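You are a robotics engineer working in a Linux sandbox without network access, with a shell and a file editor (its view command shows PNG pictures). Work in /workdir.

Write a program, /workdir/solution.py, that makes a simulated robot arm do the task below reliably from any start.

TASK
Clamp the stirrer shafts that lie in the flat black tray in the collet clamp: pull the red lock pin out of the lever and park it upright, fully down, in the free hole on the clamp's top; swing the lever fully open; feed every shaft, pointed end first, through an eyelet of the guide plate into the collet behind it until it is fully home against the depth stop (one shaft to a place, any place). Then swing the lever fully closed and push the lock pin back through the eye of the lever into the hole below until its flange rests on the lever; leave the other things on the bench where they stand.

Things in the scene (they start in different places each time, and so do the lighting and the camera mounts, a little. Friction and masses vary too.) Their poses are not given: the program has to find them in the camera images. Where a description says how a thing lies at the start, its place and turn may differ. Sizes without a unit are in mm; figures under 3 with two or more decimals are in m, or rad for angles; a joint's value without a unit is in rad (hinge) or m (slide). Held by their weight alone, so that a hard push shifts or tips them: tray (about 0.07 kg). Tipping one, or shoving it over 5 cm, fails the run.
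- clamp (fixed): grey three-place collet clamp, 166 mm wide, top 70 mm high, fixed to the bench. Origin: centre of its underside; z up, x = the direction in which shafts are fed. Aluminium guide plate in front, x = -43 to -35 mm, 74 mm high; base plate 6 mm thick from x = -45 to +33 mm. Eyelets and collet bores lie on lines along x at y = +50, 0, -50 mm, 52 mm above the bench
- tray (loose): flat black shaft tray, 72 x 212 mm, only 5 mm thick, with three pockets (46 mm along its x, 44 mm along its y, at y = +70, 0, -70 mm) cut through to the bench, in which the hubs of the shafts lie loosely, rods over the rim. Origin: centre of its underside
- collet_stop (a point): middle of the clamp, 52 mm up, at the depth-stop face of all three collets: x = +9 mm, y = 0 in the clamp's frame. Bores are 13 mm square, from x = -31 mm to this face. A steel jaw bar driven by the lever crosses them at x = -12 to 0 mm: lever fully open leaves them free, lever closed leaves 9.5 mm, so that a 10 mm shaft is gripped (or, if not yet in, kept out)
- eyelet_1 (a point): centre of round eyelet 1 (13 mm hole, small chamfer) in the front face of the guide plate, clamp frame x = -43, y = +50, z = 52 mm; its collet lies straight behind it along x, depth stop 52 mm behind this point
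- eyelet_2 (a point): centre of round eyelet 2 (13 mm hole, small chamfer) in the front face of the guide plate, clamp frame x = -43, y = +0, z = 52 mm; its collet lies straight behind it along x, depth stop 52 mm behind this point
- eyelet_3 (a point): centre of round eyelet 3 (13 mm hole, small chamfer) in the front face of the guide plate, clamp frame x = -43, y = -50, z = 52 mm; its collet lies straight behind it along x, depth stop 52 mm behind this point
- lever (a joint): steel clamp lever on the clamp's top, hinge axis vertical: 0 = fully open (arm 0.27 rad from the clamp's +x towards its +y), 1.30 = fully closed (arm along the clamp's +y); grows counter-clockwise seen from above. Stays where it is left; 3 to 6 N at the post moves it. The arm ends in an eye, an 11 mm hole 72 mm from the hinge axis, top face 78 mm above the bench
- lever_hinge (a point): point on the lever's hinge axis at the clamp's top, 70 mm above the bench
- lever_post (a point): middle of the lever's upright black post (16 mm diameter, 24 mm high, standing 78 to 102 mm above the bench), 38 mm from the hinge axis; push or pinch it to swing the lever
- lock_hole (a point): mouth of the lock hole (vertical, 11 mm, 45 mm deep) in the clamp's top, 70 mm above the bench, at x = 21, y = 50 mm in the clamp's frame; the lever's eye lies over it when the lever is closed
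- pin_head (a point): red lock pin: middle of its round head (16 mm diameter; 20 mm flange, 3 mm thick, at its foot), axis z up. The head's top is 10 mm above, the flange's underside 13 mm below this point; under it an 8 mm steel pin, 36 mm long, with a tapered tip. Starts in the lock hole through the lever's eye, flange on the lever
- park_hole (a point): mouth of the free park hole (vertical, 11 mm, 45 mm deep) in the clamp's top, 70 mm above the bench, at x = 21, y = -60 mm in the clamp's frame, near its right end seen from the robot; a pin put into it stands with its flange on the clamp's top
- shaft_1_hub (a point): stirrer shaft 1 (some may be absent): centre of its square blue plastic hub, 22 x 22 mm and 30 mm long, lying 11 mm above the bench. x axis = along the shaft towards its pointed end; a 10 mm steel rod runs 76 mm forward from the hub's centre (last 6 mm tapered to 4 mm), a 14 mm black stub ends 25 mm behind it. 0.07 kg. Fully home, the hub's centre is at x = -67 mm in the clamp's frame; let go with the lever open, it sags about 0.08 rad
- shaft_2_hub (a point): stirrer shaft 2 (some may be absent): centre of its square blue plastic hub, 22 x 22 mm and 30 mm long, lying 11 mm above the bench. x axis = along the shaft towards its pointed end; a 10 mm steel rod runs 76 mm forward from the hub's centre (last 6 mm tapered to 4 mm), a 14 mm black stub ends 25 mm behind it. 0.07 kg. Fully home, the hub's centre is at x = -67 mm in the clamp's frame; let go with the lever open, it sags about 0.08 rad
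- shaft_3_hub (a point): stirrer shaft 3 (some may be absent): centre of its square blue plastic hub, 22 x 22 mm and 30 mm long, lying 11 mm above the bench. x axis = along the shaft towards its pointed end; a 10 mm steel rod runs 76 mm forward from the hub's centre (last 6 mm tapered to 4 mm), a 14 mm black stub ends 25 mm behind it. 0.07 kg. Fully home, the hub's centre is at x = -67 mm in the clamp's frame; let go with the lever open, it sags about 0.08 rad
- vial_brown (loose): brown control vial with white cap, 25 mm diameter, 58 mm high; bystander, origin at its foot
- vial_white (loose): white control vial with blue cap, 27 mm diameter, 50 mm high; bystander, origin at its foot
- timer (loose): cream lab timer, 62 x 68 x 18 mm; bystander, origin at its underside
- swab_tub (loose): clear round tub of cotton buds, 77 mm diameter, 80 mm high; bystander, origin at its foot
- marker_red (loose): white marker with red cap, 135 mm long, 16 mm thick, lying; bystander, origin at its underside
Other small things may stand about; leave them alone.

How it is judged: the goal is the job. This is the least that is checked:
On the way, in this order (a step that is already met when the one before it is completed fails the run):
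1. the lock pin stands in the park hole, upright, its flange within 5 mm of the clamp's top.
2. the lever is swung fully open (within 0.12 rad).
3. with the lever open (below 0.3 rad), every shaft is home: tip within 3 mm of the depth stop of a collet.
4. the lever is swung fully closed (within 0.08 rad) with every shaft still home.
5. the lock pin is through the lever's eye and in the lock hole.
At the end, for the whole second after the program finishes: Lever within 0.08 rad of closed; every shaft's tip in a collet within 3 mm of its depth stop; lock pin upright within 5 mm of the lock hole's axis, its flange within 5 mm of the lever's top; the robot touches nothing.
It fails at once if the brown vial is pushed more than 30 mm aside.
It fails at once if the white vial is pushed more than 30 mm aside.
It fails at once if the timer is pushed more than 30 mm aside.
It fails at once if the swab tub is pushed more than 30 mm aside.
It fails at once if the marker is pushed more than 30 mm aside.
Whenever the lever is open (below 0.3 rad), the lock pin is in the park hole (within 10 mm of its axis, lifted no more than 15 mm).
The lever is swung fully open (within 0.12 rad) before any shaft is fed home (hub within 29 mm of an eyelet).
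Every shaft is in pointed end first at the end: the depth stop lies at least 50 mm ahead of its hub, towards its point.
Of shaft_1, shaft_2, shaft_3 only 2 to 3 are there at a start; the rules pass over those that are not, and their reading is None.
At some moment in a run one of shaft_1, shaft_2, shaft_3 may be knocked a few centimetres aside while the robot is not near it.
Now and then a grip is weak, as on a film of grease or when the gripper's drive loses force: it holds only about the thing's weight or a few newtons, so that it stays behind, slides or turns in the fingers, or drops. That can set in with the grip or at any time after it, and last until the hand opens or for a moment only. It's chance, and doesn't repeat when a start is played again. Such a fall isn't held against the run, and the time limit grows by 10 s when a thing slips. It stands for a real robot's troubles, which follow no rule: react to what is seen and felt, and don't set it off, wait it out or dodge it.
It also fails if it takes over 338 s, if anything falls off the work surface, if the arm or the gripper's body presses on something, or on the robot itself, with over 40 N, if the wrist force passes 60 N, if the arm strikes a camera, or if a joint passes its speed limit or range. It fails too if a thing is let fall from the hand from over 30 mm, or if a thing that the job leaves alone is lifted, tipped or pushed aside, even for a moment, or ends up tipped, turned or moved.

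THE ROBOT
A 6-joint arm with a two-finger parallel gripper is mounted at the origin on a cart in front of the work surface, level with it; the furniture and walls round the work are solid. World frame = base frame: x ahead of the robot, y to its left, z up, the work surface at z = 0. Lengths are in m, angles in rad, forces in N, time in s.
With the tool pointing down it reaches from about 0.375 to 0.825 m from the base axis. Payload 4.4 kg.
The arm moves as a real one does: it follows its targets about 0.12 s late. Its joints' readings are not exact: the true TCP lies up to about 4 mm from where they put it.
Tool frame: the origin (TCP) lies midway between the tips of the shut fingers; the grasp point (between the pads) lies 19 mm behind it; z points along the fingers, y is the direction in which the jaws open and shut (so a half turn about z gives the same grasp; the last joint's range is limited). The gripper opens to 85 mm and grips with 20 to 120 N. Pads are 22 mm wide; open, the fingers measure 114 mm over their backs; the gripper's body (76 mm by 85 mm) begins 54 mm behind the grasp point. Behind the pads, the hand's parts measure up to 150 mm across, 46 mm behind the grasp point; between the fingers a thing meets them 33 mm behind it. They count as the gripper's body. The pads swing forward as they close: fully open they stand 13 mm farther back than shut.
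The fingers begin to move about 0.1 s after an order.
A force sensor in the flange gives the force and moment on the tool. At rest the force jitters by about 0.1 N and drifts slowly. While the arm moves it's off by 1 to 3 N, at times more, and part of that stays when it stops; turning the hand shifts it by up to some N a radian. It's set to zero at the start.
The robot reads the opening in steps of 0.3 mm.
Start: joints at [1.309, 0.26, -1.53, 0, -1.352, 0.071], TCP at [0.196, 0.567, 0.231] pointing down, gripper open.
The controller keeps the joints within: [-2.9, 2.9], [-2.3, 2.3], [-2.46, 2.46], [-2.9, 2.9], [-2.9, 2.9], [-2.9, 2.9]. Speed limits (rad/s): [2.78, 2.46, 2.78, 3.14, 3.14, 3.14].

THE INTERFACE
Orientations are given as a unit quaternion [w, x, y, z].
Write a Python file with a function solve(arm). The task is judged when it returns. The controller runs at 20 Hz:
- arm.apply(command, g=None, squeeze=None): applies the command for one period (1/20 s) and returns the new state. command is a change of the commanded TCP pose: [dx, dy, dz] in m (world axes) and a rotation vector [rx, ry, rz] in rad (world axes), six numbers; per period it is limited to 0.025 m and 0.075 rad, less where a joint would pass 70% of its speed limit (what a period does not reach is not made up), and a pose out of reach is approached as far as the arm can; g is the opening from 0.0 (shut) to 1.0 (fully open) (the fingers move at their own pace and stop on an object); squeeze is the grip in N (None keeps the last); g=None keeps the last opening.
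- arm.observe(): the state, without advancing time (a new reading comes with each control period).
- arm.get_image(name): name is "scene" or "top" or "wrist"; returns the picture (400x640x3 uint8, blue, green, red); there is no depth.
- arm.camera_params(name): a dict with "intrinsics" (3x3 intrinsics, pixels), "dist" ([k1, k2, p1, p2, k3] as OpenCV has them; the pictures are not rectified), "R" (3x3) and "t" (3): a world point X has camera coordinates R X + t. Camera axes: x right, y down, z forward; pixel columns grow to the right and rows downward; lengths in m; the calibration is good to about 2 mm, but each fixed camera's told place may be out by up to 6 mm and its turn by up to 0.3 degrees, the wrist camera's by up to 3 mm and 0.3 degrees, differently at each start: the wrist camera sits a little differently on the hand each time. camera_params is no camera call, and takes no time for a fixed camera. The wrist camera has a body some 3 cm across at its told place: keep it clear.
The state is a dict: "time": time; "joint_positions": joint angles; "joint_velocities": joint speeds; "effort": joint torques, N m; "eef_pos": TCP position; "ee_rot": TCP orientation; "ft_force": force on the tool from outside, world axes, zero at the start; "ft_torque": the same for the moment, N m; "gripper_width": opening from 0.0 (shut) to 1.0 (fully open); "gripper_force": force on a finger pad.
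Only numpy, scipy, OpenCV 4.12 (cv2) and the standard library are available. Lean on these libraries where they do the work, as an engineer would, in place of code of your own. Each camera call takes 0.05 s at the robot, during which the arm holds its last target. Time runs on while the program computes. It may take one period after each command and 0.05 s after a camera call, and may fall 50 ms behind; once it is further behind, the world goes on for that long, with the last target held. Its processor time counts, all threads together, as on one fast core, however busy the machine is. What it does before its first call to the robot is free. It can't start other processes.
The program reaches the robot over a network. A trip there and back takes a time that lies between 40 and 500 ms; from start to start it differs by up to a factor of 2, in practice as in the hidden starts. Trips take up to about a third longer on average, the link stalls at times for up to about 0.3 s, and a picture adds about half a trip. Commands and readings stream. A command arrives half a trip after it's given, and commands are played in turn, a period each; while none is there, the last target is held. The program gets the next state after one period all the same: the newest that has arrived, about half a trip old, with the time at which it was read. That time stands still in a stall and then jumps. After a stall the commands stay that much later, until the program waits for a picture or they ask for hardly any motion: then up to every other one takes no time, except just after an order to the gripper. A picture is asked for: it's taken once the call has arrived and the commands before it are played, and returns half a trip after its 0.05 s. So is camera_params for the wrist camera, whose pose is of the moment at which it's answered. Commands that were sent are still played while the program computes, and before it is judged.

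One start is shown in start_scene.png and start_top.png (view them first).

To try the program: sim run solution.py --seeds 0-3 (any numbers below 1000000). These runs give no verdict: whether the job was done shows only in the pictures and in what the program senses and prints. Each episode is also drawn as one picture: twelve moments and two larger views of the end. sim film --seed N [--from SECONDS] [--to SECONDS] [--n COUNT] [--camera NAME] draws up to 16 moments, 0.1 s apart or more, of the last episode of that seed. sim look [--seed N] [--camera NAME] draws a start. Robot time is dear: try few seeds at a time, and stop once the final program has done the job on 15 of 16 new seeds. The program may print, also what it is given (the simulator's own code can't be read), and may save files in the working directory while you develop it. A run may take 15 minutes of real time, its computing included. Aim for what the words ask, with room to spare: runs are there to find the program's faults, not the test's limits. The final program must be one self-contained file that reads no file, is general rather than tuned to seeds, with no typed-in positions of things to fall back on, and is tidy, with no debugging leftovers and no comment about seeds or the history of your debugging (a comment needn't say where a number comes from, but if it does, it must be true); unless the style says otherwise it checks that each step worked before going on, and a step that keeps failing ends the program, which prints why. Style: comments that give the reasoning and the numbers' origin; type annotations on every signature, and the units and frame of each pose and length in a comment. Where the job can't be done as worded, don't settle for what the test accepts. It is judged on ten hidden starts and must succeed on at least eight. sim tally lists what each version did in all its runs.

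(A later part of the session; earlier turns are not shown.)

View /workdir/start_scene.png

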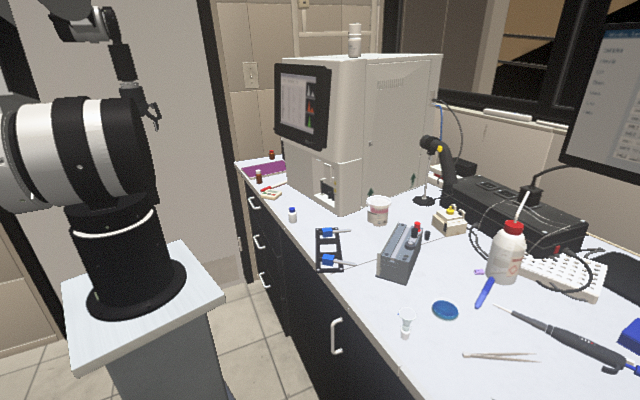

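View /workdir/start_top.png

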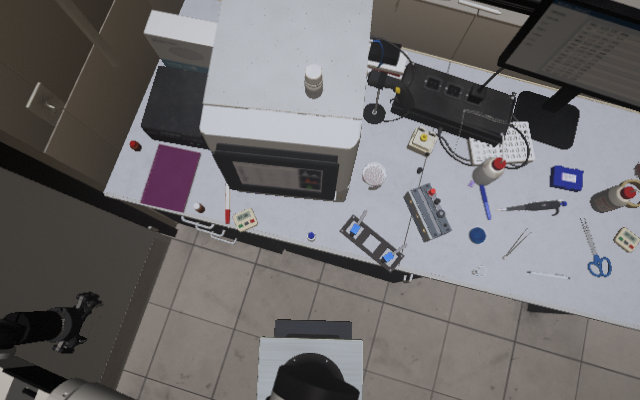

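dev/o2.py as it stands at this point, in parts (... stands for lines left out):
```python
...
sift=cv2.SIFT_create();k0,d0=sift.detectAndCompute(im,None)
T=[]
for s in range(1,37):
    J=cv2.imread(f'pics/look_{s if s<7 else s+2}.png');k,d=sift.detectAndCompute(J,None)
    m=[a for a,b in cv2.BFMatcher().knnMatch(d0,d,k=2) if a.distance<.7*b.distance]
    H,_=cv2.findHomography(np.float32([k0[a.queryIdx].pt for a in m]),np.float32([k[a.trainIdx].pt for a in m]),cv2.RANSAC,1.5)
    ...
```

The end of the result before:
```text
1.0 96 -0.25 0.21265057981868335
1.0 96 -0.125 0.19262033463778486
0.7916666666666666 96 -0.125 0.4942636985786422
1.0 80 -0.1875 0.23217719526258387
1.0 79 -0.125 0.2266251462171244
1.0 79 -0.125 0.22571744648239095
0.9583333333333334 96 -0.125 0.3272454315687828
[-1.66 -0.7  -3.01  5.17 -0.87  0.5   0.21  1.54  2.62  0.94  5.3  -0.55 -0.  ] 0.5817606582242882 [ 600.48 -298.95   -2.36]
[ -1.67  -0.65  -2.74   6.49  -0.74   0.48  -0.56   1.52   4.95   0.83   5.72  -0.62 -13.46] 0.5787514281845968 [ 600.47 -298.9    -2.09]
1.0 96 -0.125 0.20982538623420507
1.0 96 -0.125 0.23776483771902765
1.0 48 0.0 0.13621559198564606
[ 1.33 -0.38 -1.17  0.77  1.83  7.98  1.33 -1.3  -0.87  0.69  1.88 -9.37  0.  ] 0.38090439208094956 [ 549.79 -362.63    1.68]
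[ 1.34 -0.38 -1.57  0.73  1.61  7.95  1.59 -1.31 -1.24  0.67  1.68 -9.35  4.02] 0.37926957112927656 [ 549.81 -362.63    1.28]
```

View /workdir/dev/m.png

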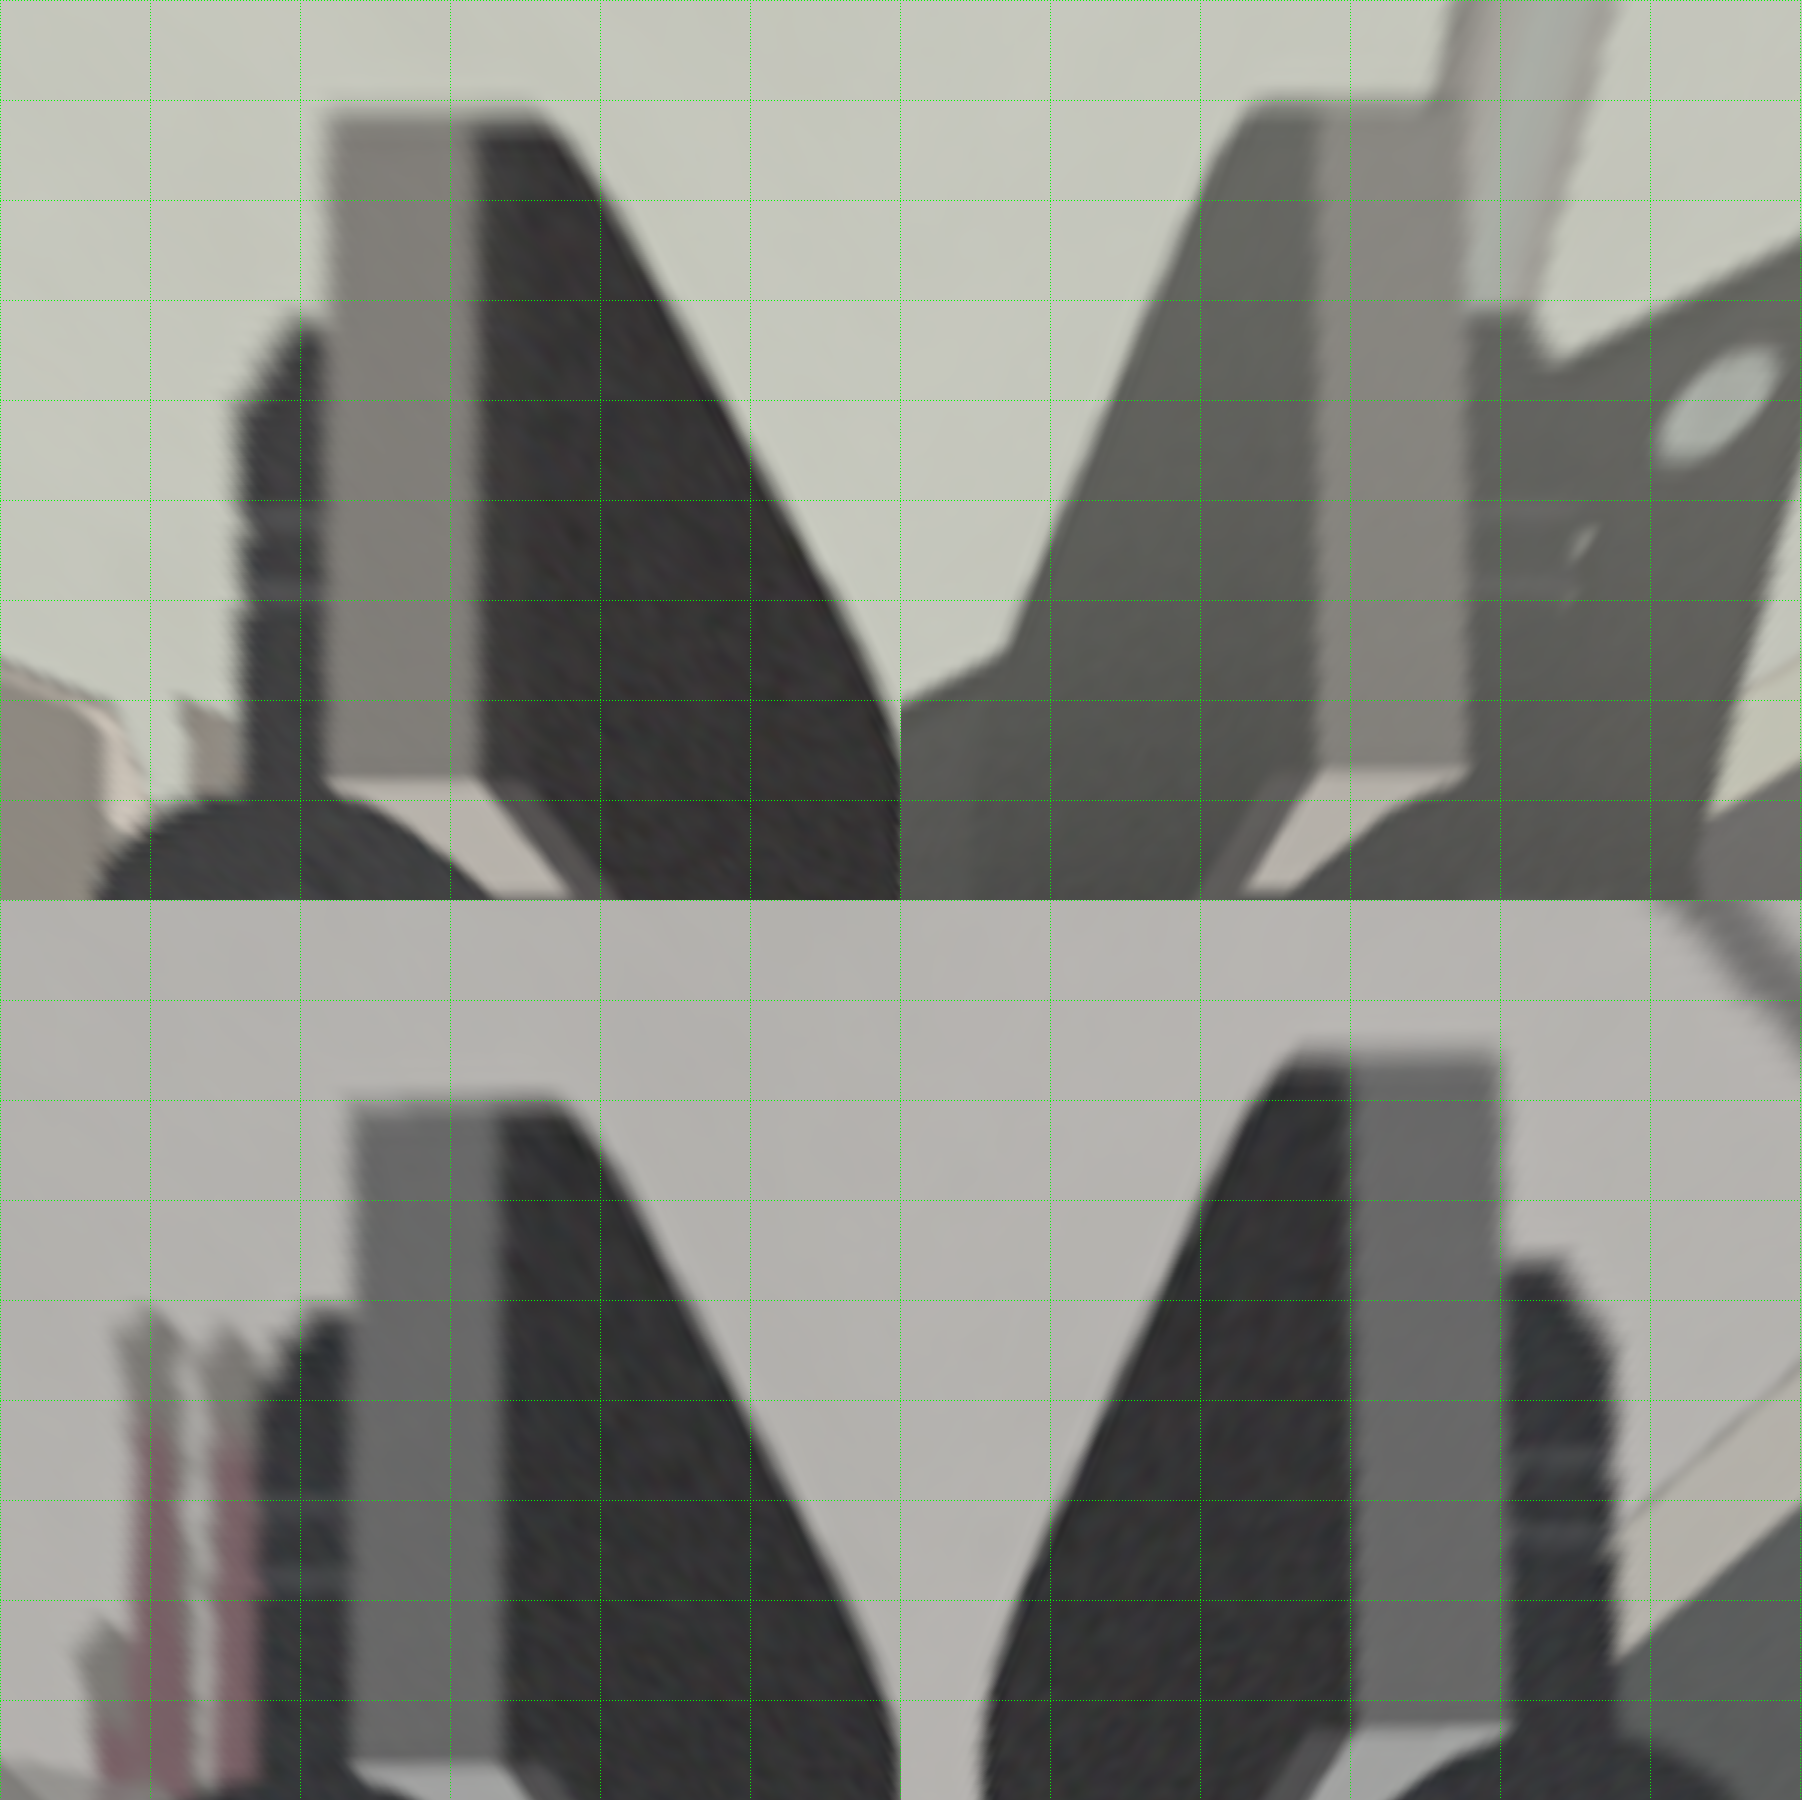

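```bash
cd /workdir; python3 - <<'E'
s=open('dev/b_vis.py').read()
s=s.replace('''        corners = np.array([(11, side * y, z) for y, z in PADC]) * MM
''','''        corners = np.array([(11, side * 44, -15.5), (11, side * 49, -15.5),
                            (11, side * 49, -48.8), (11, side * 44, -48.8)]) * MM
''').replace('''
PADC = ((44.3, -16.5), (49.4, -16.5), (49.6, -49.8), (44.5, -49.8))
''','')
s=s.replace('''            if score > best_score:
''','''            on_bench = np.percentile(grey[~block], 25) > 0.5 * np.percentile(grey[~block], 90)
            if on_bench and score > best_score:
''').replace("None, 0.4\n","None, 0.36\n").replace("or norm(centre[:2]) > 0.9:","or not in_workspace(centre):").replace("0.002, 0.002, 0.03","0.004, 0.004, 0.03").replace("4.45 * MM","4.4 * MM")
s=s.replace('''def find_clamp_roughly''','''def best_fit(view: View, outline: Outline, guesses: Iterable[Pose],
             spread: ArrayLike) -> tuple[Pose, float]:
    """fit() from several guesses: a short trial of each, then the best three in full."""
    trials = sorted(guesses, key=lambda g: -fit([view], outline, g, spread, (6, 4, 2))[1])
    return max((fit([view], outline, g, spread, (6, 4, 4, 3, 2, 2)) for g in trials[:3]),
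               key=lambda result: result[1])


def find_clamp_roughly''')
s+='''def lever_frame(clamp: Pose, angle: float) -> Pose:
    """The lever at a joint value (rad): origin on the hinge at the clamp's top, x along the arm."""
    return clamp @ pose(HINGE, LEVER_ZERO + angle)


def lever_outline(eye: Array) -> Array:
    """The post, and the sides of the square eye block (24 mm wide in wrist pictures)."""
    foot, top = POST_RADIUS * X + 8 * MM * Z, POST_RADIUS * X + 32 * MM * Z
    sides = [line(np.array([60, y, 8]) * MM, np.array([84, y, 8]) * MM, 6) for y in (-12, 12)]
    return np.vstack([circle(top, 8 * MM), flanks(eye, foot, top, (8 * MM, 8 * MM), 3), *sides])


def find_lever(view: View, clamp: Pose) -> float:
    """The lever's joint value (rad): the darkest spot on the post's path, refined on edges."""
    angles = np.arange(-0.1, LEVER_CLOSED + 0.1, 0.02)
    body = np.vstack([circle(POST_RADIUS * X + z * MM * Z, 7.5 * MM)[:, :3] for z in (9, 20, 32)])
    points = np.array([carry(lever_frame(clamp, angle), body) for angle in angles])
    angle = angles[view.sample(view.project(points)).max(-1).mean(1).argmin()]
    lever, share = fit([view], lever_outline, lever_frame(clamp, angle),
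                       (1e-4, 1e-4, 1e-4, 1e-4, 1e-4, 0.03), (3, 2, 2))
    if share < 0.3:
        raise Failure("the lever's post cannot be seen")
    return heading(inv(clamp) @ lever) - LEVER_ZERO


def shows_colour(view: View, points: Array, colour: tuple[int, int]) -> bool:
    """Whether nearly all of these world points (m) show the colour."""
    return has_colour(view.sample(view.project(points)[None]), colour).mean() > 0.8


def find_pin(view: View, guesses: list[Pose], outline: Outline,
             spread: ArrayLike) -> Optional[Pose]:
    """The pin's pose if it is near one of the guesses (spread as for fit())."""
    pin, share = best_fit(view, outline, guesses, spread)
    head = carry(pin, circle(20 * MM * Z, 5 * MM)[:, :3])
    return pin if share > 0.55 and shows_colour(view, head, RED) else None


def find_shaft(view: View, guesses: list[Pose], spread: ArrayLike,
               visible: float = TIP) -> Optional[Pose]:
    """A shaft's pose if it is near one of the guesses (spread as for fit()); visible is how
    far ahead of the hub's centre the rod can be seen, m."""
    def outline(eye: Array) -> Array:
        edges = shaft_outline(eye)
        return edges[edges[:, 0] <= visible + 1e-6]

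    shaft, share = best_fit(view, outline, guesses, spread)
    face = carry(shaft, circle(HUB_HALF * Z, 8 * MM)[:, :3])
    return shaft if share > 0.65 and shows_colour(view, face, BLUE) else None


def hub_spots(view: View, height: float) -> list[Array]:
    """Centres (world, m) of the hub-sized blue patches, taken to be at that height (m).
    A hub's silhouette is 660 mm^2 from straight above and up to 1050 mm^2 obliquely."""
    return [centre for centre, area in view.blobs(BLUE, height)
            if 380 < area / MM ** 2 < 1400 and in_workspace(centre)]


LYING_SPREAD = (3 * MM, 3 * MM, 3 * MM, 0.08, 0.06, 0.15)


def find_lying_shaft(view: View, near: Array, within: float) -> Optional[Pose]:
    """The shaft lying on bench or tray closest to a world point, and within that range (m)."""
    for spot in sorted(hub_spots(view, 13 * MM), key=lambda spot: norm((spot - near)[:2])):
        if norm((spot - near)[:2]) > within:
            break
        # Only a shaft with one side up on the tray's rim is rolled, so flat comes first.
        for roll in (0.0, 0.25, -0.25):
            guesses = [pose(spot, yaw, 0.04, roll) for yaw in np.arange(-np.pi, np.pi, 0.21)]
            shaft = find_shaft(view, guesses, LYING_SPREAD)
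            if shaft is not None and shaft[2, 3] < 32 * MM:
                return shaft
    return None


def find_fed_shaft(view: View, clamp: Pose, place: float) -> Optional[Pose]:
    """The shaft that hangs in the eyelet at y = place (clamp frame, m), however far in."""
    for spot in hub_spots(view, clamp[2, 3] + 47 * MM):
        x, y, _ = carry(inv(clamp), spot)
        if abs(y - place) < 15 * MM and PLATE_X - TIP < x < HOME_X + 10 * MM:
            eyelet = (PLATE_X, place, BORE_Z - 1.5 * MM)
            guesses = [clamp @ pose(eyelet, 0, -sag, roll) @ pose((x - PLATE_X + dx) * X)
                       for sag, dx in ((0.08, 0.0), (0.2, -4 * MM), (0.35, -12 * MM))
                       for roll in np.arange(-0.6, 0.8, 0.2)]
            shaft = find_shaft(view, guesses, (3 * MM, 2 * MM, 1.5 * MM, 0.12, 0.04, 0.05),
                               PLATE_X - x - 12 * MM)
            if shaft is not None and shaft[2, 3] > 22 * MM:
                return shaft
    return None


'''
open('dev/b_vis.py','w').write(s)
s=open('dev/a_geom.py').read()
s+='''# ---------------------------------------------------------------- room for the wrist

# Keep-out zone of the tall analyser, which is part of the fixed furniture: its footprint and
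# height (world, m), triangulated from the scene and top pictures. Joint 5's housing sticks out
# sideways at the height of its screen, so near it the hand has to lean away.
KEEP_OUT = np.float32([(0.572, 0.24), (0.551, -0.058), (0.590, -0.062), (0.588, -0.100),
                       (1.03, -0.125), (1.03, 0.24)])
KEEP_OUT_HEIGHT = 0.50
MARGIN = 20 * MM


def in_workspace(point: Array) -> bool:
    """Whether a world point (m) is within reach and outside the keep-out zone."""
    outside = cv2.pointPolygonTest(KEEP_OUT, tuple(map(float, point[:2])), False) < 0
    return outside and 0.35 < norm(point[:2]) < 0.83


def wrist_room(tool: Pose) -> float:
    """Distance (m) from joint 5's housing to the keep-out zone at this tool pose. The link
    lengths (m) were fitted to joint readings, the housing's size read from top pictures."""
    shoulder, upper_arm, forearm, hand, offset = 0.345, 0.376, 0.514, 0.365, 0.064
    wrist = tool[:3, 3] - hand * tool[:3, 2]
    axis = unit(np.cross(Z, wrist))
    for _ in range(3):  # joint 5's axis is square to hand and forearm, which depends on it
        reach = wrist + offset * axis - shoulder * Z
        span = norm(reach)
        bend = np.arccos(min((span ** 2 + forearm ** 2 - upper_arm ** 2) / (2 * span * forearm), 1))
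        slope = np.arcsin(reach[2] / span) - bend
        along = np.cos(slope) * unit(reach * (1, 1, 0)) + np.sin(slope) * Z
        axis = unit(np.cross(along, tool[:3, 2]))
    radius, length = 0.053, 0.143
    if wrist[2] - radius + min(length * axis[2], 0) > KEEP_OUT_HEIGHT + MARGIN:
        return 1.0
    side = radius * unit(np.cross(axis, Z))
    rim = [wrist + a * length * axis + b * side for a in (0, 0.4, 0.7, 1) for b in (-1, 0, 1)]
    return min(-cv2.pointPolygonTest(KEEP_OUT, (p[0], p[1]), True) for p in rim)


def along_path(path: list[Pose]) -> list[Pose]:
    """Poses spread over the straight legs between the given ones."""
    return [advanced(start, difference(start, end) * part)
            for start, end in zip(path, path[1:]) for part in np.linspace(0.1, 1, 10)]


def wrist_passes(path: list[Pose]) -> bool:
    """Whether the wrist keeps its margin along a tool path, or what its ends leave of it."""
    needed = 0.8 * min(MARGIN, wrist_room(path[0]), wrist_room(path[-1]))
    return needed > 0 and all(wrist_room(tool) >= needed for tool in along_path(path))


'''
open('dev/a_geom.py','w').write(s)
E
cat > dev/c_rob.py <<'E'
# ---------------------------------------------------------------- the robot

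def camera_pose(params: dict[str, Any]) -> Pose:
    """A camera's pose from its camera_params."""
    return inv(twist(params["t"], Rotation.from_matrix(params["R"]).as_rotvec()))


class Robot:
    """Moves, grips and looks. All poses are the tool's, in the world frame."""

    def __init__(self, arm: Any) -> None:
        self.arm = arm
        self.state = arm.observe()
        self.target = self.tool  # the sum of all commands
        start = self.state["time"]
        for _ in range(2):
            self.lens = arm.camera_params("wrist")
        self.state = arm.observe()
        # From a contact to the arm's reaction, s: a round trip and the arm's own delay.
        self.lag = min((self.state["time"] - start) / 2, 0.7) + 0.12
        self.mount = inv(self.tool) @ camera_pose(self.lens)  # camera in the tool frame

    @property
    def tool(self) -> Pose:
        """The tool's pose by the newest reading."""
        turn = Rotation.from_quat(np.roll(self.state["ee_rot"], -1))
        return twist(self.state["eef_pos"], turn.as_rotvec())

    @property
    def gap(self) -> float:
        """Opening between the pads, m."""
        return self.state["gripper_width"] * FULL_GAP

    def step(self, target: Pose) -> None:
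        """Command a pose for one period."""
        self.state = self.arm.apply(difference(self.target, target))
        self.target = target

    def hold(self, seconds: float) -> Array:
        """Stand still; return the mean force (world, N) over the last 0.2 s."""
        forces = []
        for _ in range(max(round(seconds / PERIOD), 1)):
            self.step(self.target)
            forces.append(self.state["ft_force"])
        return np.mean(forces[-4:], axis=0)

    def follow(self, path: Callable[[float], Pose], seconds: float) -> None:
        """Run through path(0) to path(1) with minimum jerk: the arm strays when jolted."""
        count = int(np.ceil(seconds / PERIOD))
        for u in np.arange(1, count + 1) / count:
            self.step(path(u ** 3 * (10 - 15 * u + 6 * u ** 2)))

    def move(self, goal: Pose, speed: float = 0.12) -> None:
        """Straight move at a mean speed (m/s)."""
        start = self.target
        change = difference(start, goal)
        length, angle = norm(change[:3]), norm(change[3:])
        lean = norm(goal[:3, 2] - start[:3, 2])  # leaning swings the whole forearm: go gently
        seconds = max(length / speed, 4 * np.sqrt(length), angle / 0.7, 2.5 * np.sqrt(lean), 0.2)
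        self.follow(lambda part: advanced(start, part * change), seconds)

    def travel(self, goal: Pose) -> None:
        """Move to goal, bending towards the base as far as the wrist needs it."""
        middle = advanced(self.target, difference(self.target, goal) / 2)
        inwards = -unit(middle[:3, 3] * (1, 1, 0))
        for via in [[]] + [[shifted(middle, d * inwards)] for d in (0.03, 0.06, 0.1)]:
            if wrist_passes([self.target, *via, goal]):
                for waypoint in (*via, goal):
                    self.move(waypoint)
                return
        raise Failure("there is no way past the analyser for the wrist")

    def swing(self, azimuth: float) -> None:
        """Turn about the base to an azimuth (rad), drawn in and high enough to pass everything."""
        def drawn_in(angle: float) -> Pose:
            return pose(yaw=angle) @ pose((0.42, 0, 0.25)) @ DOWN

        start = np.arctan2(self.target[1, 3], self.target[0, 3])
        self.move(drawn_in(start))
        self.follow(lambda part: drawn_in(start + part * (azimuth - start)),
                    max(abs(azimuth - start) / 0.6, 1.0))

    def press(self, goal: Pose, limit: float, overrun: float,
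              zero: Optional[Array] = None) -> bool:
        """Move straight to goal's position, giving way to side forces. Return False, with the
        push taken off again, if the force against the motion passes limit (N). The speed is
        such that the command runs on by overrun (m) before a contact can be acted on. zero is
        the force reading (world, N) without contact; if not given, it is taken now."""
        if zero is None:
            zero = self.hold(self.lag + 0.15)
        way = goal[:3, 3] - self.target[:3, 3]
        direction = unit(way)
        count = max(int(np.ceil(norm(way) * max(self.lag, 0.35) / overrun / PERIOD)), 1)
        force = np.zeros(3)
        for _ in range(count):
            force += 0.6 * (self.state["ft_force"] - zero - force)
            if -force @ direction > limit:
                self.relax(direction)
                return False
            side = force - (force @ direction) * direction
            # Below 2 N a reading may be the sensor's own error.
            give = unit(side) * np.clip(norm(side) - 2, 0, 15) * GIVE * PERIOD / self.lag
            self.step(shifted(self.target, way / count + give))
        return True

    def relax(self, direction: Array) -> None:
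        """Take back what the command is ahead of the arm along a world direction."""
        ahead = (self.target[:3, 3] - self.state["eef_pos"]) @ direction
        self.step(shifted(self.target, -np.clip(ahead, 0, 0.02) * direction))

    def fingers(self, gap: float, squeeze: Optional[float] = None, wait: bool = True) -> None:
        """Order an opening (m) and a grip (N); wait until the fingers have come to rest."""
        self.state = self.arm.apply(np.zeros(6), g=gap / FULL_GAP, squeeze=squeeze)
        if wait:
            self.hold(0.25)
            for _ in range(10):
                before = self.gap
                self.hold(0.1)
                self.catch_up()
                if abs(self.gap - before) < 0.5 * MM or abs(self.gap - gap) < MM:
                    break

    def catch_up(self) -> None:
        """Wait until all commands are played: the wrist camera's pose is only answered then."""
        self.arm.camera_params("wrist")
        self.state = self.arm.observe()

    def look(self, exact: bool = True) -> View:
        """A wrist picture. The joints creep in jerks after a move, so for an exact one it is
        retaken until the readings from before and after it agree."""
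        self.hold(self.lag + 0.25 if exact else 0.3)
        for _ in range(4):
            before = self.tool
            image = self.arm.get_image("wrist")
            self.state = self.arm.observe()
            if not exact or norm(difference(before, self.tool)[:3]) < 0.7 * MM:
                break
        return View(image, np.array(self.lens["intrinsics"]), np.array(self.lens["dist"]),
                    self.tool @ self.mount, self.tool, self.gap)

    def look_from_top(self) -> View:
        """A picture from the fixed top camera."""
        params = self.arm.camera_params("top")
        return View(self.arm.get_image("top"), np.array(params["intrinsics"]),
                    np.array(params["dist"]), camera_pose(params))

    def calibrate(self) -> None:
        """Correct the wrist camera's told place (up to 3 mm out) by where it sees the open pads."""
        seen = self.look(exact=False)
        view = View(seen.image, seen.intrinsics, seen.distortion, self.mount)
        guesses = [pose((x * MM, y * MM, 0)) for x, y in product((-3, -1.5, 0, 1.5, 3), repeat=2)]
        pads, share = best_fit(view, pads_outline, guesses, (2 * MM,) * 3 + (0.002,) * 3)
        if share < 0.65 or norm(pads[:3, 3]) > 7 * MM:
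            raise Failure("the wrist camera does not see the pads where they should be")
        self.mount = inv(pads) @ self.mount

GIVE = 0.04 * MM


E
cat > dev/d_job.py <<'E'
# ---------------------------------------------------------------- the job

ATTEMPTS = 4
SQUEEZE = 50.0  # N
HOME_TOLERANCE = 1.5 * MM  # half of what the task allows
SAFE_Z = 0.125  # m; fingertips this high pass over pin and post


def hub_grip(tilt: float) -> Pose:
    """The tool in the shaft's frame, leaning by tilt (rad) towards the point. The pads' lowest
    corner is 2.5 mm below the hub's centre, which keeps it 3.5 mm above the tray."""
    return pose(pitch=tilt) @ pose((11 * abs(np.sin(tilt)) - 2.5) * MM * Z) @ DOWN


class Job:
    """The steps of the task. Each looks at its result and is repeated if it did not work."""

    def __init__(self, robot: Robot) -> None:
        self.robot = robot
        top = robot.look_from_top()
        self.clamp = find_clamp_roughly(top)
        # Where the hubs were last seen (world, m). The one nearest the clamp goes first,
        # because fed shafts may come to hang over it.
        self.hubs = sorted(hub_spots(top, 13 * MM), key=lambda p: norm(p - self.clamp[:3, 3]))
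        if not 2 <= len(self.hubs) <= 3:
            raise Failure(f"{len(self.hubs)} shafts are in the top picture, not 2 or 3")
        # The place at +y is the tightest for the wrist, so it is only used for a third shaft.
        # Filling from +y lets the hand lean towards the robot over places that are still empty.
        self.places = PLACES[-len(self.hubs):]

    def run(self) -> None:
        """Do the whole task."""
        self.robot.swing(np.arctan2(self.clamp[1, 3], self.clamp[0, 3]))
        self.robot.travel(self.side_view())
        self.robot.calibrate()
        self.move_pin(LOCK_HOLE, PARK_HOLE)
        self.swing_lever(0.0)
        self.feed_shafts()
        self.swing_lever(LEVER_CLOSED)
        self.move_pin(PARK_HOLE, LOCK_HOLE)

    # ---- looking at the clamp

    def side_view(self) -> Pose:
        """Tool pose that shows the whole clamp, turned as for the work on pin and lever."""
        return self.clamp @ pose((0.015, -0.035, 0.14), np.pi / 2) @ DOWN

    def front_view(self) -> Pose:
        """Tool pose that shows the clamp and the fed hubs, turned as for feeding."""
        views = [self.clamp @ pose((-0.045, 0, 0.06), roll=roll) @ pose(0.07 * Z) @ DOWN
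                 for roll in np.arange(0, 0.41, 0.05)]
        return max(views, key=lambda tool: min(wrist_room(tool), MARGIN))

    def inspect(self, tool: Pose) -> View:
        """Look at the clamp from a tool pose and renew its pose. Measured with the hand turned
        as in the next step, most errors of the joint readings and camera mount cancel."""
        self.robot.fingers(FULL_GAP, wait=False)
        self.robot.travel(tool)
        for _ in range(2):
            view = self.robot.look()
            clamp, share = find_clamp(view, self.clamp)
            if share > 0.6:
                self.clamp = clamp
                return view
            self.robot.move(shifted(tool, 0.02 * Z))
        raise Failure("the clamp's screws cannot be found in the wrist picture")

    def rise(self) -> None:
        """Draw the hand back along its fingers until it is clear of the clamp."""
        tool = self.robot.target
        self.robot.move(shifted(tool, tool[:3, 2] * max(SAFE_Z - tool[2, 3], 0) / tool[2, 2]))

    # ---- the pin

    def seat(self, hole: Array) -> Pose:
        """The pin's pose when fully down in a hole (clamp frame, m). It is turned so that the
        jaws work along the clamp's x, which keeps them away from post and hinge."""
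        return self.clamp @ pose(hole, np.pi / 2)

    def pin_in(self, view: View, hole: Array) -> Optional[Pose]:
        """The pin's pose if it stands, at whatever depth, in that hole (clamp frame, m)."""
        guesses = [self.seat(hole) @ pose(z * MM * Z) for z in range(0, 33, 4)]
        return find_pin(view, guesses, pin_head_outline, (MM, MM, 2 * MM, 0.02, 0.02, 1e-4))

    def move_pin(self, source: Array, goal: Array) -> None:
        """Bring the pin from one hole to the other (clamp frame, m)."""
        for attempt in range(ATTEMPTS + 1):
            view = self.inspect(self.side_view())
            pin, hole = self.pin_in(view, goal), goal
            if pin is not None and (inv(self.seat(goal)) @ pin)[2, 3] < 2.5 * MM:
                return
            if pin is None:
                pin, hole = self.pin_in(view, source), source
            if pin is None:
                raise Failure("the pin is in neither hole")
            if attempt < ATTEMPTS:
                self.carry_pin(pin, hole, goal)
                self.robot.fingers(32 * MM)
                self.rise()
        raise Failure("the pin could not be put fully into its hole")

    def carry_pin(self, pin: Pose, source: Array, goal: Array) -> None:
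        """One try at gripping the pin, which stands in source, and pushing it down in goal."""
        robot = self.robot
        upright = shifted(self.seat(source), pin[:3, 3] - self.seat(source)[:3, 3])
        grip = upright @ pose(6 * MM * Z) @ DOWN  # fingertips 3 mm above the flange
        robot.fingers(32 * MM, wait=False)
        robot.move(shifted(grip, 30 * MM * Z))
        robot.move(grip, 0.025)
        robot.hold(0.3)
        robot.fingers(0.0, SQUEEZE)
        if abs(robot.gap - 16 * MM) > 3 * MM:
            return
        held = inv(robot.tool) @ upright  # the pin in the tool frame
        held[1, 3] = 0.0

        def above(hole: Array, tip: float) -> Pose:
            """Tool pose that has the pin's tip that far (m) above the hole."""
            return self.seat(hole) @ pose((PIN_LENGTH + tip) * Z) @ inv(held)

        if source is not goal:
            robot.move(shifted(robot.target, above(source, -10 * MM)[2, 3] * Z
                               - robot.target[2, 3] * Z), 0.02)
            held = self.held_pin(held)
            if held is None:
                return
            robot.move(above(source, 0.109 - source[2]), 0.04)
            robot.move(above(goal, 0.109 - goal[2]))
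            robot.move(above(goal, 15 * MM))
            held = self.held_pin(held)
            if held is None:
                return
            robot.move(above(goal, 3 * MM))
        zero = robot.hold(robot.lag + 0.3)
        down = -self.clamp[:3, 2]
        for tip, overrun in ((-14 * MM, 3 * MM), (3 * MM - PIN_LENGTH, 5 * MM),
                             (-4 * MM - PIN_LENGTH, 1.5 * MM)):
            left = (above(goal, tip) - robot.target)[:3, 3] @ down
            if left > 0 and not robot.press(shifted(robot.target, left * down), 8, overrun, zero):
                break

    def held_pin(self, held: Pose) -> Optional[Pose]:
        """The pin in the tool frame, given where it was in it; None if it has left the hand."""
        view = self.robot.look(exact=False)
        guesses = [view.tool @ held @ pose((14 - slid) * MM * Z, pitch=turn) @ pose(-14 * MM * Z)
                   for slid in (0, 4, 8, 12) for turn in (0, -0.15, 0.15)]
        pin = find_pin(view, guesses, pin_outline, (1.5 * MM, 0.5 * MM, 2 * MM, 0.01, 0.05, 1e-4))
        if pin is None or view.gap < 13 * MM:
            return None
        return inv(view.tool) @ pin

    # ---- the lever

    def swing_lever(self, goal: float) -> None:
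        """Push the lever to one of its ends (joint value, rad)."""
        for attempt in range(ATTEMPTS + 1):
            angle = find_lever(self.inspect(self.side_view()), self.clamp)
            # Closed to 0.02 rad, the eye is within 1.5 mm of the lock hole and the pin fits.
            if abs(angle - goal) < (0.02 if goal == LEVER_CLOSED else 0.04):
                return
            if attempt < ATTEMPTS:
                self.push_lever(angle, goal)
        raise Failure(f"the lever stays at {angle:.2f} rad and does not reach {goal:.2f}")

    def push_lever(self, start: float, goal: float) -> None:
        """Lead the post along its arc between loosely set pads, which push it along the arc and
        let it slide across, so that an error in the hinge's place causes no force."""
        robot, sign = self.robot, np.sign(goal - start)

        def at_post(angle: float) -> Pose:
            return lever_frame(self.clamp, angle) @ pose((POST_RADIUS, 0, 15 * MM)) @ DOWN

        robot.fingers(28 * MM, SQUEEZE, wait=False)
        robot.move(shifted(at_post(start), 32 * MM * Z))
        robot.move(at_post(start), 0.03)
        robot.fingers(19 * MM)
        near = goal - sign * min(0.04, abs(goal - start))
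        robot.follow(lambda part: at_post(start + part * (near - start)),
                     0.3 + abs(near - start) / 0.35)
        # Creep on until the end stop adds to the force of the lever's own friction.
        zero = robot.hold(robot.lag)
        stride = 1.5 * MM / POST_RADIUS * PERIOD / max(robot.lag, 0.35)
        for angle in np.arange(near, goal + sign * 0.2, sign * stride):
            robot.step(at_post(angle))
            ahead = -sign * robot.target[:3, 1]
            if (zero - robot.state["ft_force"]) @ ahead > 11:
                break
        robot.relax(ahead)
        robot.fingers(30 * MM)
        self.rise()

    # ---- the shafts

    def in_bore(self, place: float, x: float, roll: float) -> Pose:
        """A shaft on the axis of the collet at y = place, its hub at x (clamp frame, m)."""
        return self.clamp @ pose((x, place, BORE_Z), roll=roll)

    def shortfall(self, shaft: Pose) -> float:
        """How far a fed shaft is from home, m."""
        return HOME_X - (inv(self.clamp) @ shaft)[0, 3]

    def feed_shafts(self) -> None:
        """Work on the first place without a shaft home, until one picture shows all home."""
        tries = dict.fromkeys(self.places, 0)
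        while True:
            view = self.inspect(self.front_view())
            fed = {place: find_fed_shaft(view, self.clamp, place) for place in self.places}
            open_places = [place for place, shaft in fed.items()
                           if shaft is None or self.shortfall(shaft) > HOME_TOLERANCE]
            if not open_places:
                return
            place = open_places[0]
            tries[place] += 1
            if tries[place] > ATTEMPTS:
                raise Failure(f"no shaft could be fed home at y = {place / MM:+.0f} mm")
            if fed[place] is None:
                self.feed_new_shaft(place, [p for p in self.places if fed[p] is not None])
            else:
                self.feed_further(fed[place], place)
            self.robot.fingers(31 * MM)
            self.rise()

    def feed_new_shaft(self, place: float, filled: list[float]) -> None:
        """One try at picking up a shaft and feeding it. Places are y values, clamp frame, m."""
        robot = self.robot
        shaft = self.locate_shaft(place)
        tilt, roll = self.choose_lean(shaft, place)
        held = self.grip_hub(shaft, tilt)
        if held is None:
            return
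        # It is carried low, at the height of the bores, so that it cannot fall or swing far.
        robot.move(shifted(robot.target, (self.clamp[2, 3] + BORE_Z - shaft[2, 3]) * Z), 0.04)
        seen = self.held_shaft(held)
        if seen is not None:
            held = seen
            for waypoint in self.plan_carry(held, place, roll, filled):
                robot.move(waypoint, 0.08)
            seen = self.held_shaft(held)
        if seen is None:
            self.put_down(held)
            return
        robot.move(self.in_bore(place, PLATE_X - TIP - 3 * MM, roll) @ inv(seen))
        self.push_home(seen)

    def locate_shaft(self, place: float) -> Pose:
        """Find the shaft meant for a place, and end with the hand hovering over it."""
        robot, index = self.robot, self.places.index(place)
        spot, shaft = self.hubs[index], None
        azimuth = np.arctan2(spot[1], spot[0])
        # First a close look where it was, then a wide one in case it was dropped on the way.
        middle = (spot + carry(self.clamp, (-0.12, place, 0))) / 2
        for centre, height, within in ((spot, 0.11, 0.06), (middle, 0.22, 0.3)):
            robot.travel(pose(centre, azimuth) @ pose((-0.04, 0, height)) @ DOWN)
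            first = robot.look()
            shaft = find_lying_shaft(first, spot, within)
            if shaft is not None:
                break
        if shaft is None:
            raise Failure("a shaft is missing from the tray and the bench around it")
        tilt, _ = self.choose_lean(shaft, place)
        robot.travel(shaft @ hub_grip(tilt) @ pose((0, 0, -0.07)))
        shaft = find_lying_shaft(robot.look(), shaft[:3, 3], 0.06)
        if shaft is None:
            raise Failure("lost the shaft")
        self.hubs[index] = shaft[:3, 3]
        return shaft

    def choose_lean(self, shaft: Pose, place: float) -> tuple[float, float]:
        """The least tilt of the grip and roll about the bore (rad) that give the wrist room at
        both the lying shaft and the place. The rod is round, so the roll does no harm."""
        best, best_room = (0.0, 0.0), 0.0
        options = product((0, -0.08, 0.08, -0.16, 0.16, -0.24, -0.32), np.arange(0, 0.51, 0.1))
        for tilt, roll in sorted(options, key=lambda option: 2 * abs(option[0]) + option[1]):
            grip = hub_grip(tilt)
            room = min(wrist_room(shaft @ grip),
                       wrist_room(self.in_bore(place, WAIT_X, roll) @ grip))
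            if room > best_room:
                best, best_room = (tilt, roll), room
            if room >= MARGIN:
                break
        if best_room < MARGIN / 4:
            raise Failure("the wrist has no room to pick up and feed this shaft")
        return best

    def grip_hub(self, shaft: Pose, tilt: float) -> Optional[Pose]:
        """Come down on a hub and grip it; return the shaft in the tool frame if that worked."""
        robot, grip = self.robot, shaft @ hub_grip(tilt)
        robot.fingers(33 * MM, wait=False)
        robot.move(grip @ pose(-19 * MM * Z), 0.05)
        if not robot.press(grip, 6, 5 * MM):
            return None
        robot.hold(0.3)
        robot.fingers(0.0, SQUEEZE)
        if abs(robot.gap - 2 * HUB_HALF[1]) > 2.5 * MM:
            return None
        # The pads centre and square the hub, leaving it only its place and turn in their plane.
        found = DOWN @ inv(robot.tool) @ shaft
        return DOWN @ pose(found[:3, 3] * (1, 0, 1), pitch=droop(found))

    def held_shaft(self, held: Pose) -> Optional[Pose]:
        """The shaft in the tool frame, given where it was in it; None if it has slipped far."""
        view = self.robot.look(exact=False)
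        guesses = [view.tool @ held @ pose(-slid * MM * Z, pitch=turn)
                   for slid in (0, 3) for turn in (0, -0.07, 0.07, 0.14)]
        shaft = find_shaft(view, guesses, (1.5 * MM, 0.5 * MM, 1.5 * MM, 0.01, 0.04, 0.01))
        if shaft is None or view.gap < 19 * MM:
            return None
        return inv(view.tool) @ shaft

    def plan_carry(self, held: Pose, place: float, roll: float, filled: list[float]) -> list[Pose]:
        """The shortest tool path that brings the held shaft (tool frame) in front of a place."""
        start = self.robot.target
        goal = self.in_bore(place, WAIT_X, roll) @ inv(held)
        # Obstacles as (front x, middle y, half width, top z) in the clamp's frame, m.
        boxes = [(PLATE_X, 0.0, 0.083, 0.102)] + [(-0.094, y, 0.015, 0.066) for y in filled]
        spine = np.outer(np.linspace(-25 * MM, TIP, 11), X)
        girth = np.where(spine[:, 0] < 18 * MM, 30 * MM, 10 * MM)  # fingers or rod, plus 5 mm

        def is_free(tool: Pose) -> bool:
            x, y, z = carry(inv(self.clamp) @ tool @ held, spine).T
            return not any(((x > front - girth) & (np.abs(y - middle) < half + girth)
                            & (z < top + 15 * MM)).any() for front, middle, half, top in boxes)

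        def length(path: list[Pose]) -> float:
            return norm(np.diff([tool[:3, 3] for tool in (start, *path)], axis=0), axis=1).sum()

        vias = [self.in_bore(y, x, roll) @ inv(held)
                for x in (-0.14, -0.165, -0.19) for y in (place, place - 0.04, place - 0.08)]
        vias += [shifted(start, -back * self.clamp[:3, 0]) for back in (0.03, 0.06)]
        paths = sorted([[goal]] + [[via, goal] for via in vias], key=length)
        for path in paths:
            if all(map(is_free, along_path([start, *path]))) and wrist_passes([start, *path]):
                return path
        over_the_top = [shifted(start, 0.075 * Z), shifted(goal, 0.075 * Z), goal]
        if not wrist_passes([start, *over_the_top]):
            raise Failure("there is no free way from the shaft to its eyelet")
        return over_the_top

    def push_home(self, held: Pose) -> None:
        """Feed the held shaft (tool frame) until it meets resistance: slowly where its point
        enters eyelet and collet, and slowest at the depth stop."""
        robot, forward = self.robot, self.clamp[:3, 0]
        zero = robot.hold(robot.lag + 0.3)
        for x, overrun in ((-99 * MM, 3 * MM), (HOME_X - 3 * MM, 5 * MM),
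                           (HOME_X + 5 * MM, 1.5 * MM)):
            left = x - (inv(self.clamp) @ robot.target @ held)[0, 3]
            if left > 0 and not robot.press(shifted(robot.target, left * forward), 8, overrun, zero):
                break

    def feed_further(self, shaft: Pose, place: float) -> None:
        """Grip a shaft again that hangs in its eyelet short of home, level it and push it on."""
        robot = self.robot
        tilt = max((0.08, 0.16, 0.24, 0.32),
                   key=lambda tilt: min(wrist_room(shaft @ hub_grip(tilt)), MARGIN))
        robot.fingers(33 * MM, wait=False)
        robot.travel(shaft @ hub_grip(tilt) @ pose(-0.06 * Z))
        held = self.grip_hub(shaft, tilt)
        if held is not None:
            local = inv(self.clamp) @ shaft
            roll = np.arctan2(local[2, 1], local[2, 2])
            robot.move(self.in_bore(place, local[0, 3], roll) @ inv(held), 0.01)
            self.push_home(held)

    def put_down(self, held: Pose) -> None:
        """Lower a shaft that has slipped in the fingers onto the bench, to grip it anew."""
        robot = self.robot
        if robot.gap < 5 * MM:
            return
        shaft = robot.target @ held
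        robot.fingers(0.0, 20.0, wait=False)
        robot.press(shifted(robot.target, (14 * MM - shaft[2, 3]) * Z), 10, 5 * MM)

WAIT_X = PLATE_X - TIP - 12 * MM


def solve(arm: Any) -> None:
    """Do the task, or print why it had to be given up."""
    try:
        Job(Robot(arm)).run()
    except Failure as failure:
        print(f"Gave up: {failure}.")
    else:
        print("Done: all shafts are home, the lever is closed and locked.")
E
cat > dev/z_log.py <<'E'


import pickle, os, traceback
np.set_printoptions(precision=1,suppress=True,linewidth=200)
_LOG=dict(views=[],steps=[],ev=[],fits=[]);_J=[None,None]
def _fmt(v,rel=True):
    if isinstance(v,np.ndarray) and v.shape==(4,4):
        v=DOWN@v if norm(v[:3,3])<.1 else inv(_J[0].clamp)@v
        return str(np.r_[v[:3,3],heading(v),droop(v),np.arctan2(v[2,1],v[2,2])]*1e3)
    if isinstance(v,(tuple,list)): return '('+' '.join(_fmt(a) for a in v)+')'
    if isinstance(v,float): return '%.3f'%v
    return str(v)
def _ev(s): _LOG['ev'].append('%6.1f v%d s%d %s'%(_J[1].observe()['time'],len(_LOG['views'])-1,len(_LOG['steps']),s))
def _wrap(o,n):
    f=o[n] if isinstance(o,dict) else getattr(o,n,None)
    if f is None: return
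    def g(*a,**k):
        if isinstance(a[0],Job): _J[0]=a[0]
        m=len(_LOG['fits']);r=f(*a,**k);_ev(n+' '+_fmt(r)+(' q=%.2f'%_LOG['fits'][-1][2] if len(_LOG['fits'])>m else ''));return r
    o.__setitem__(n,g) if isinstance(o,dict) else setattr(o,n,g)
for n in 'run pin_in held_pin choose_lean grip_hub held_shaft plan_carry put_down feed_further move_pin swing_lever push_home recover_pin'.split(): _wrap(Job,n)
for n in 'find_lever find_lying_shaft find_fed_shaft'.split(): _wrap(globals(),n)
_bf=best_fit
def best_fit(v,o,g,s):
    r=_bf(v,o,g,s);_LOG['fits'].append((len(_LOG['views'])-1,edge_pixels(v,o,r[0])[1],r[1]))
    if o is pads_outline:_ev('pads %s %.2f'%(difference(np.eye(4),r[0])*1e3,r[1]))
    return r
_fc=find_clamp
def find_clamp(v,c):
    r=_fc(v,c);_ev('clamp '+_fmt(r));_LOG['fits'].append((len(_LOG['views'])-1,edge_pixels(v,clamp_outline,r[0])[1],r[1]));_LOG['views'][-1]['clamp']=r[0];return r
_lk=Robot.look
def _look(s,*a,**k):
    v=_lk(s,*a,**k);_LOG['views'].append({k:x for k,x in v.__dict__.items() if k!='smooth'});return v
Robot.look=_look
_st=Robot.step
def _step(s,t): _st(s,t);_LOG['steps'].append((t,s.state))
Robot.step=_step
_solve=solve
def solve(arm):
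    _J[1]=arm
    try: _solve(arm)
    except Exception: print(traceback.format_exc()[-900:])
    finally:
        if _J[0]: _LOG['clamp']=_J[0].clamp;print('lag %.2f'%_J[0].robot.lag,len(_J[0].places),'shafts')
        pickle.dump(_LOG,open('/workdir/dev/log_SEED.pkl','wb'))
E
cat > dev/go.sh <<'E'
#!/bin/bash
cd /workdir; cat dev/a_geom.py dev/b_vis.py dev/c_rob.py dev/d_job.py > solution.py
for s in "$@"; do (cat solution.py $EXTRA; sed "s/SEED/$s/" dev/z_log.py) > dev/run_$s.py; done
printf '%s\n' "$@" | xargs -P 3 -I{} sh -c 'sim run dev/run_{}.py --seeds {} > dev/out_{}.txt 2>&1; rm dev/run_{}.py'
for s in "$@"; do grep -v -e '^1 run' -e 'printed:' dev/out_$s.txt; done
E
cat > dev/show.py <<'E'
import pickle,sys,cv2,numpy as np
np.set_printoptions(precision=1,suppress=True,linewidth=200)
L=pickle.load(open(f'/workdir/dev/log_{sys.argv[1]}.pkl','rb'));a=sys.argv[2:]
if not a: print('\n'.join(' '.join(e.split()) for e in L['ev']))
elif a[0]=='s':
    C=L['clamp'];R=C[:3,:3];S=L['steps'];f0=S[int(a[1])][1]['ft_force']
    for i in range(int(a[1]),int(a[2]),int(a[3])):
        t,s=S[i];print(i,'%.2f'%s['time'],(t[:3,3]-C[:3,3])@R*1e3,(s['eef_pos']-C[:3,3])@R*1e3,(s['ft_force']-f0)@R,'%.1f %.0f'%(s['gripper_width']*85,s['gripper_force']))
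else:
    T=[]
    for k in map(int,a):
        im=cv2.resize(L['views'][k]['image'],None,fx=1.5,fy=1.5,interpolation=cv2.INTER_CUBIC)
        for j,px,q in L['fits']:
            if j==k:
                for p in px: cv2.circle(im,tuple(np.int32(((p+.5)*1.5-.5)*16)),10,(0,255,0),-1,cv2.LINE_AA,4)
        cv2.putText(im,str(k),(5,30),0,1,(0,255,255),2);T.append(im)
    if len(T)%2:T.append(T[0]*0)
    cv2.imwrite('/workdir/dev/m.png',np.vstack([np.hstack(T[i:i+2]) for i in range(0,len(T),2)]))
E
chmod +x dev/go.sh; cat dev/a_geom.py dev/b_vis.py dev/c_rob.py dev/d_job.py > solution.py
cat > dev/t3.py <<'E'
import sys;sys.path.insert(0,'.');sys.dont_write_bytecode=True
from solution import *
import pickle,time
np.set_printoptions(precision=1,suppress=True,linewidth=200)
def tp(s): return twist(s['eef_pos'],Rotation.from_quat(s['ee_rot'],scalar_first=True).as_rotvec())
S,L,w,mount,C,ti,c=pickle.load(open('dev/e5913.pkl','rb'));S0,_=pickle.load(open('dev/p1.pkl','rb'))
for s in range(1,37):
    top=View(cv2.imread(f'pics/look_{s if s<7 else s+2}.png'),c['intrinsics'],c['dist'],camera_pose(c));C=find_clamp_roughly(top)
    print(s,C[:2,3]*1e3,round(heading(C),2),len(hub_spots(top,.013)),[round(a*1e6) for p,a in top.blobs(BLUE,.013) if in_workspace(p)])
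for im in [S[2][0],S[-2][0],S[-3][0],S0[4][0],S0[5][0],S0[2][0]]:
    T,q=best_fit(View(im,w['intrinsics'],w['dist'],mount),pads_outline,[pose((x * MM, y * MM, 0)) for x, y in product((-3, -1.5, 0, 1.5, 3), repeat=2)],(2 * MM,) * 3 + (0.002,) * 3);print(difference(np.eye(4),T)*1e3,q)
for k in (0,1,3,5):
  t=tp(S0[k][2]);v=View(S0[k][0],w['intrinsics'],w['dist'],t@inv(T)@mount,t)
  for p in hub_spots(v,.013):
    t0=time.time();s=find_lying_shaft(v,p,.01);print(k,p*1e3,s is not None and np.r_[s[:3,3],heading(s),droop(s),s[2,1]]*1e3,time.time()-t0)
for z,t in ((.12,.3),(.11,.25),(.1,.2)):print(wrist_room(pose((.5245,-.207,z),-1.4,-t)@DOWN))
E
python3 dev/t3.py
```

```text
1 [ 591.3 -288.3] -1.09 2 [551, 541, 1800]
2 [ 520.  -384.8] -1.39 2 [568, 525, 1757]
3 [ 500.3 -401. ] -1.29 2 [469, 488, 1824]
4 [ 507.6 -310.8] -1.44 3 [578, 558, 580, 1846]
5 [ 527.8 -313.5] -1.34 2 [538, 566, 1760]
6 [ 529.4 -292.7] -1.39 2 [506, 529, 1697]
7 [ 537.2 -292.8] -1.44 2 [558, 577, 1742]
8 [ 560.8 -327. ] -1.09 2 [510, 510, 1779]
9 [ 507.  -321.5] -1.29 3 [557, 527, 1787, 541]
10 [ 539.1 -332.6] -1.34 3 [501, 507, 474, 1729]
11 [ 496.4 -368.2] -1.44 2 [594, 558, 1819]
12 [ 477.8 -322. ] -1.49 3 [541, 507, 560, 1775]
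13 [ 552.8 -308.3] -1.39 3 [551, 547, 568, 1798]
14 [ 542.7 -308.4] -1.19 2 [572, 545, 1837]
15 [ 507.6 -324.4] -1.59 2 [546, 554, 1778]
16 [ 535.6 -325.3] -1.29 3 [574, 538, 570, 1799]
17 [ 517.7 -345.2] -1.39 2 [538, 537, 1788]
18 [ 470.4 -355.4] -1.54 2 [515, 1689, 527]
19 [ 515.  -340.5] -1.49 2 [538, 523, 1821]
20 [ 511.9 -294.4] -1.29 3 [498, 550, 881]
21 [ 515.  -334.1] -1.49 3 [521, 515, 516, 1697]
22 [ 531.8 -297.1] -1.29 3 [588, 519, 547, 1821]
23 [ 560.  -338.2] -1.24 3 [547, 528, 492, 1588]
24 [ 495.1 -382.4] -1.34 3 [579, 549, 576, 1863]
25 [ 566.  -299.3] -1.29 3 [534, 508, 505, 1644]
26 [ 512.5 -341.1] -1.24 3 [516, 1702, 518, 525]
27 [ 521.8 -278.9] -1.39 2 [554, 546, 1731]
28 [ 536.  -289.4] -1.04 3 [599, 545, 531, 1776]
29 [ 541.7 -280.7] -1.39 2 [539, 534, 1808]
30 [ 510.  -377.1] -1.34 2 [557, 520, 1743]
31 [ 548.  -355.3] -1.29 3 [544, 535, 527, 1800]
32 [ 576.3 -268.3] -1.29 2 [566, 559, 1771]
33 [ 454.7 -371.5] -1.54 2 [578, 1831, 559]
34 [ 530.9 -314.2] -1.19 2 [533, 532, 1715]
35 [ 519.1 -291.1] -1.09 3 [555, 527, 545, 1718]
36 [ 525.1 -335.7] -1.39 2 [560, 1729, 555]
[-0.8 -1.7 -2.8  0.7 -0.8 -2.2] 1.0
[-0.8 -1.7 -2.8  0.6 -1.5 -2. ] 1.0
[-0.8 -1.7 -2.8  0.7 -1.4 -1.9] 1.0
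[-1.2  1.3 -3.2  1.6 -1.3 -1.8] 1.0
[-1.2  1.3 -3.2  1.8 -1.2 -1.7] 1.0
[-1.2  1.3 -3.2  1.6 -1.4 -1.9] 1.0
0 [ 382.9 -201.3   13. ] [ 383.8 -201.8   11.  -853.1   63.3  -25.4] 0.21048879623413086
0 [ 437.3 -146.4   13. ] [ 438.  -146.6    8.8 -566.    17.5   40.9] 0.2132282257080078
1 [ 383.  -201.4   13. ] [ 382.  -202.3    5.4 -842.3    4.9   -9.8] 0.2186746597290039
1 [ 437.1 -146.8   13. ] [ 437.4 -146.7    6.3 -571.5  -29.5   22.6] 0.22336792945861816
3 [ 438.2 -148.1   13. ] [ 438.4 -148.    12.7 -554.9   56.4   -2.4] 0.08912539482116699
5 [ 384.3 -201.9   13. ] [ 385.1 -202.4   10.9 -857.5   64.4  -44.5] 0.18323159217834473
5 [ 438.3 -148.3   13. ] [ 435.6 -142.8    2.1 -560.    21.6   15.8] 0.220109224319458
-0.0007280742046318918
-0.004056053489218591
-0.014648487917858262
```

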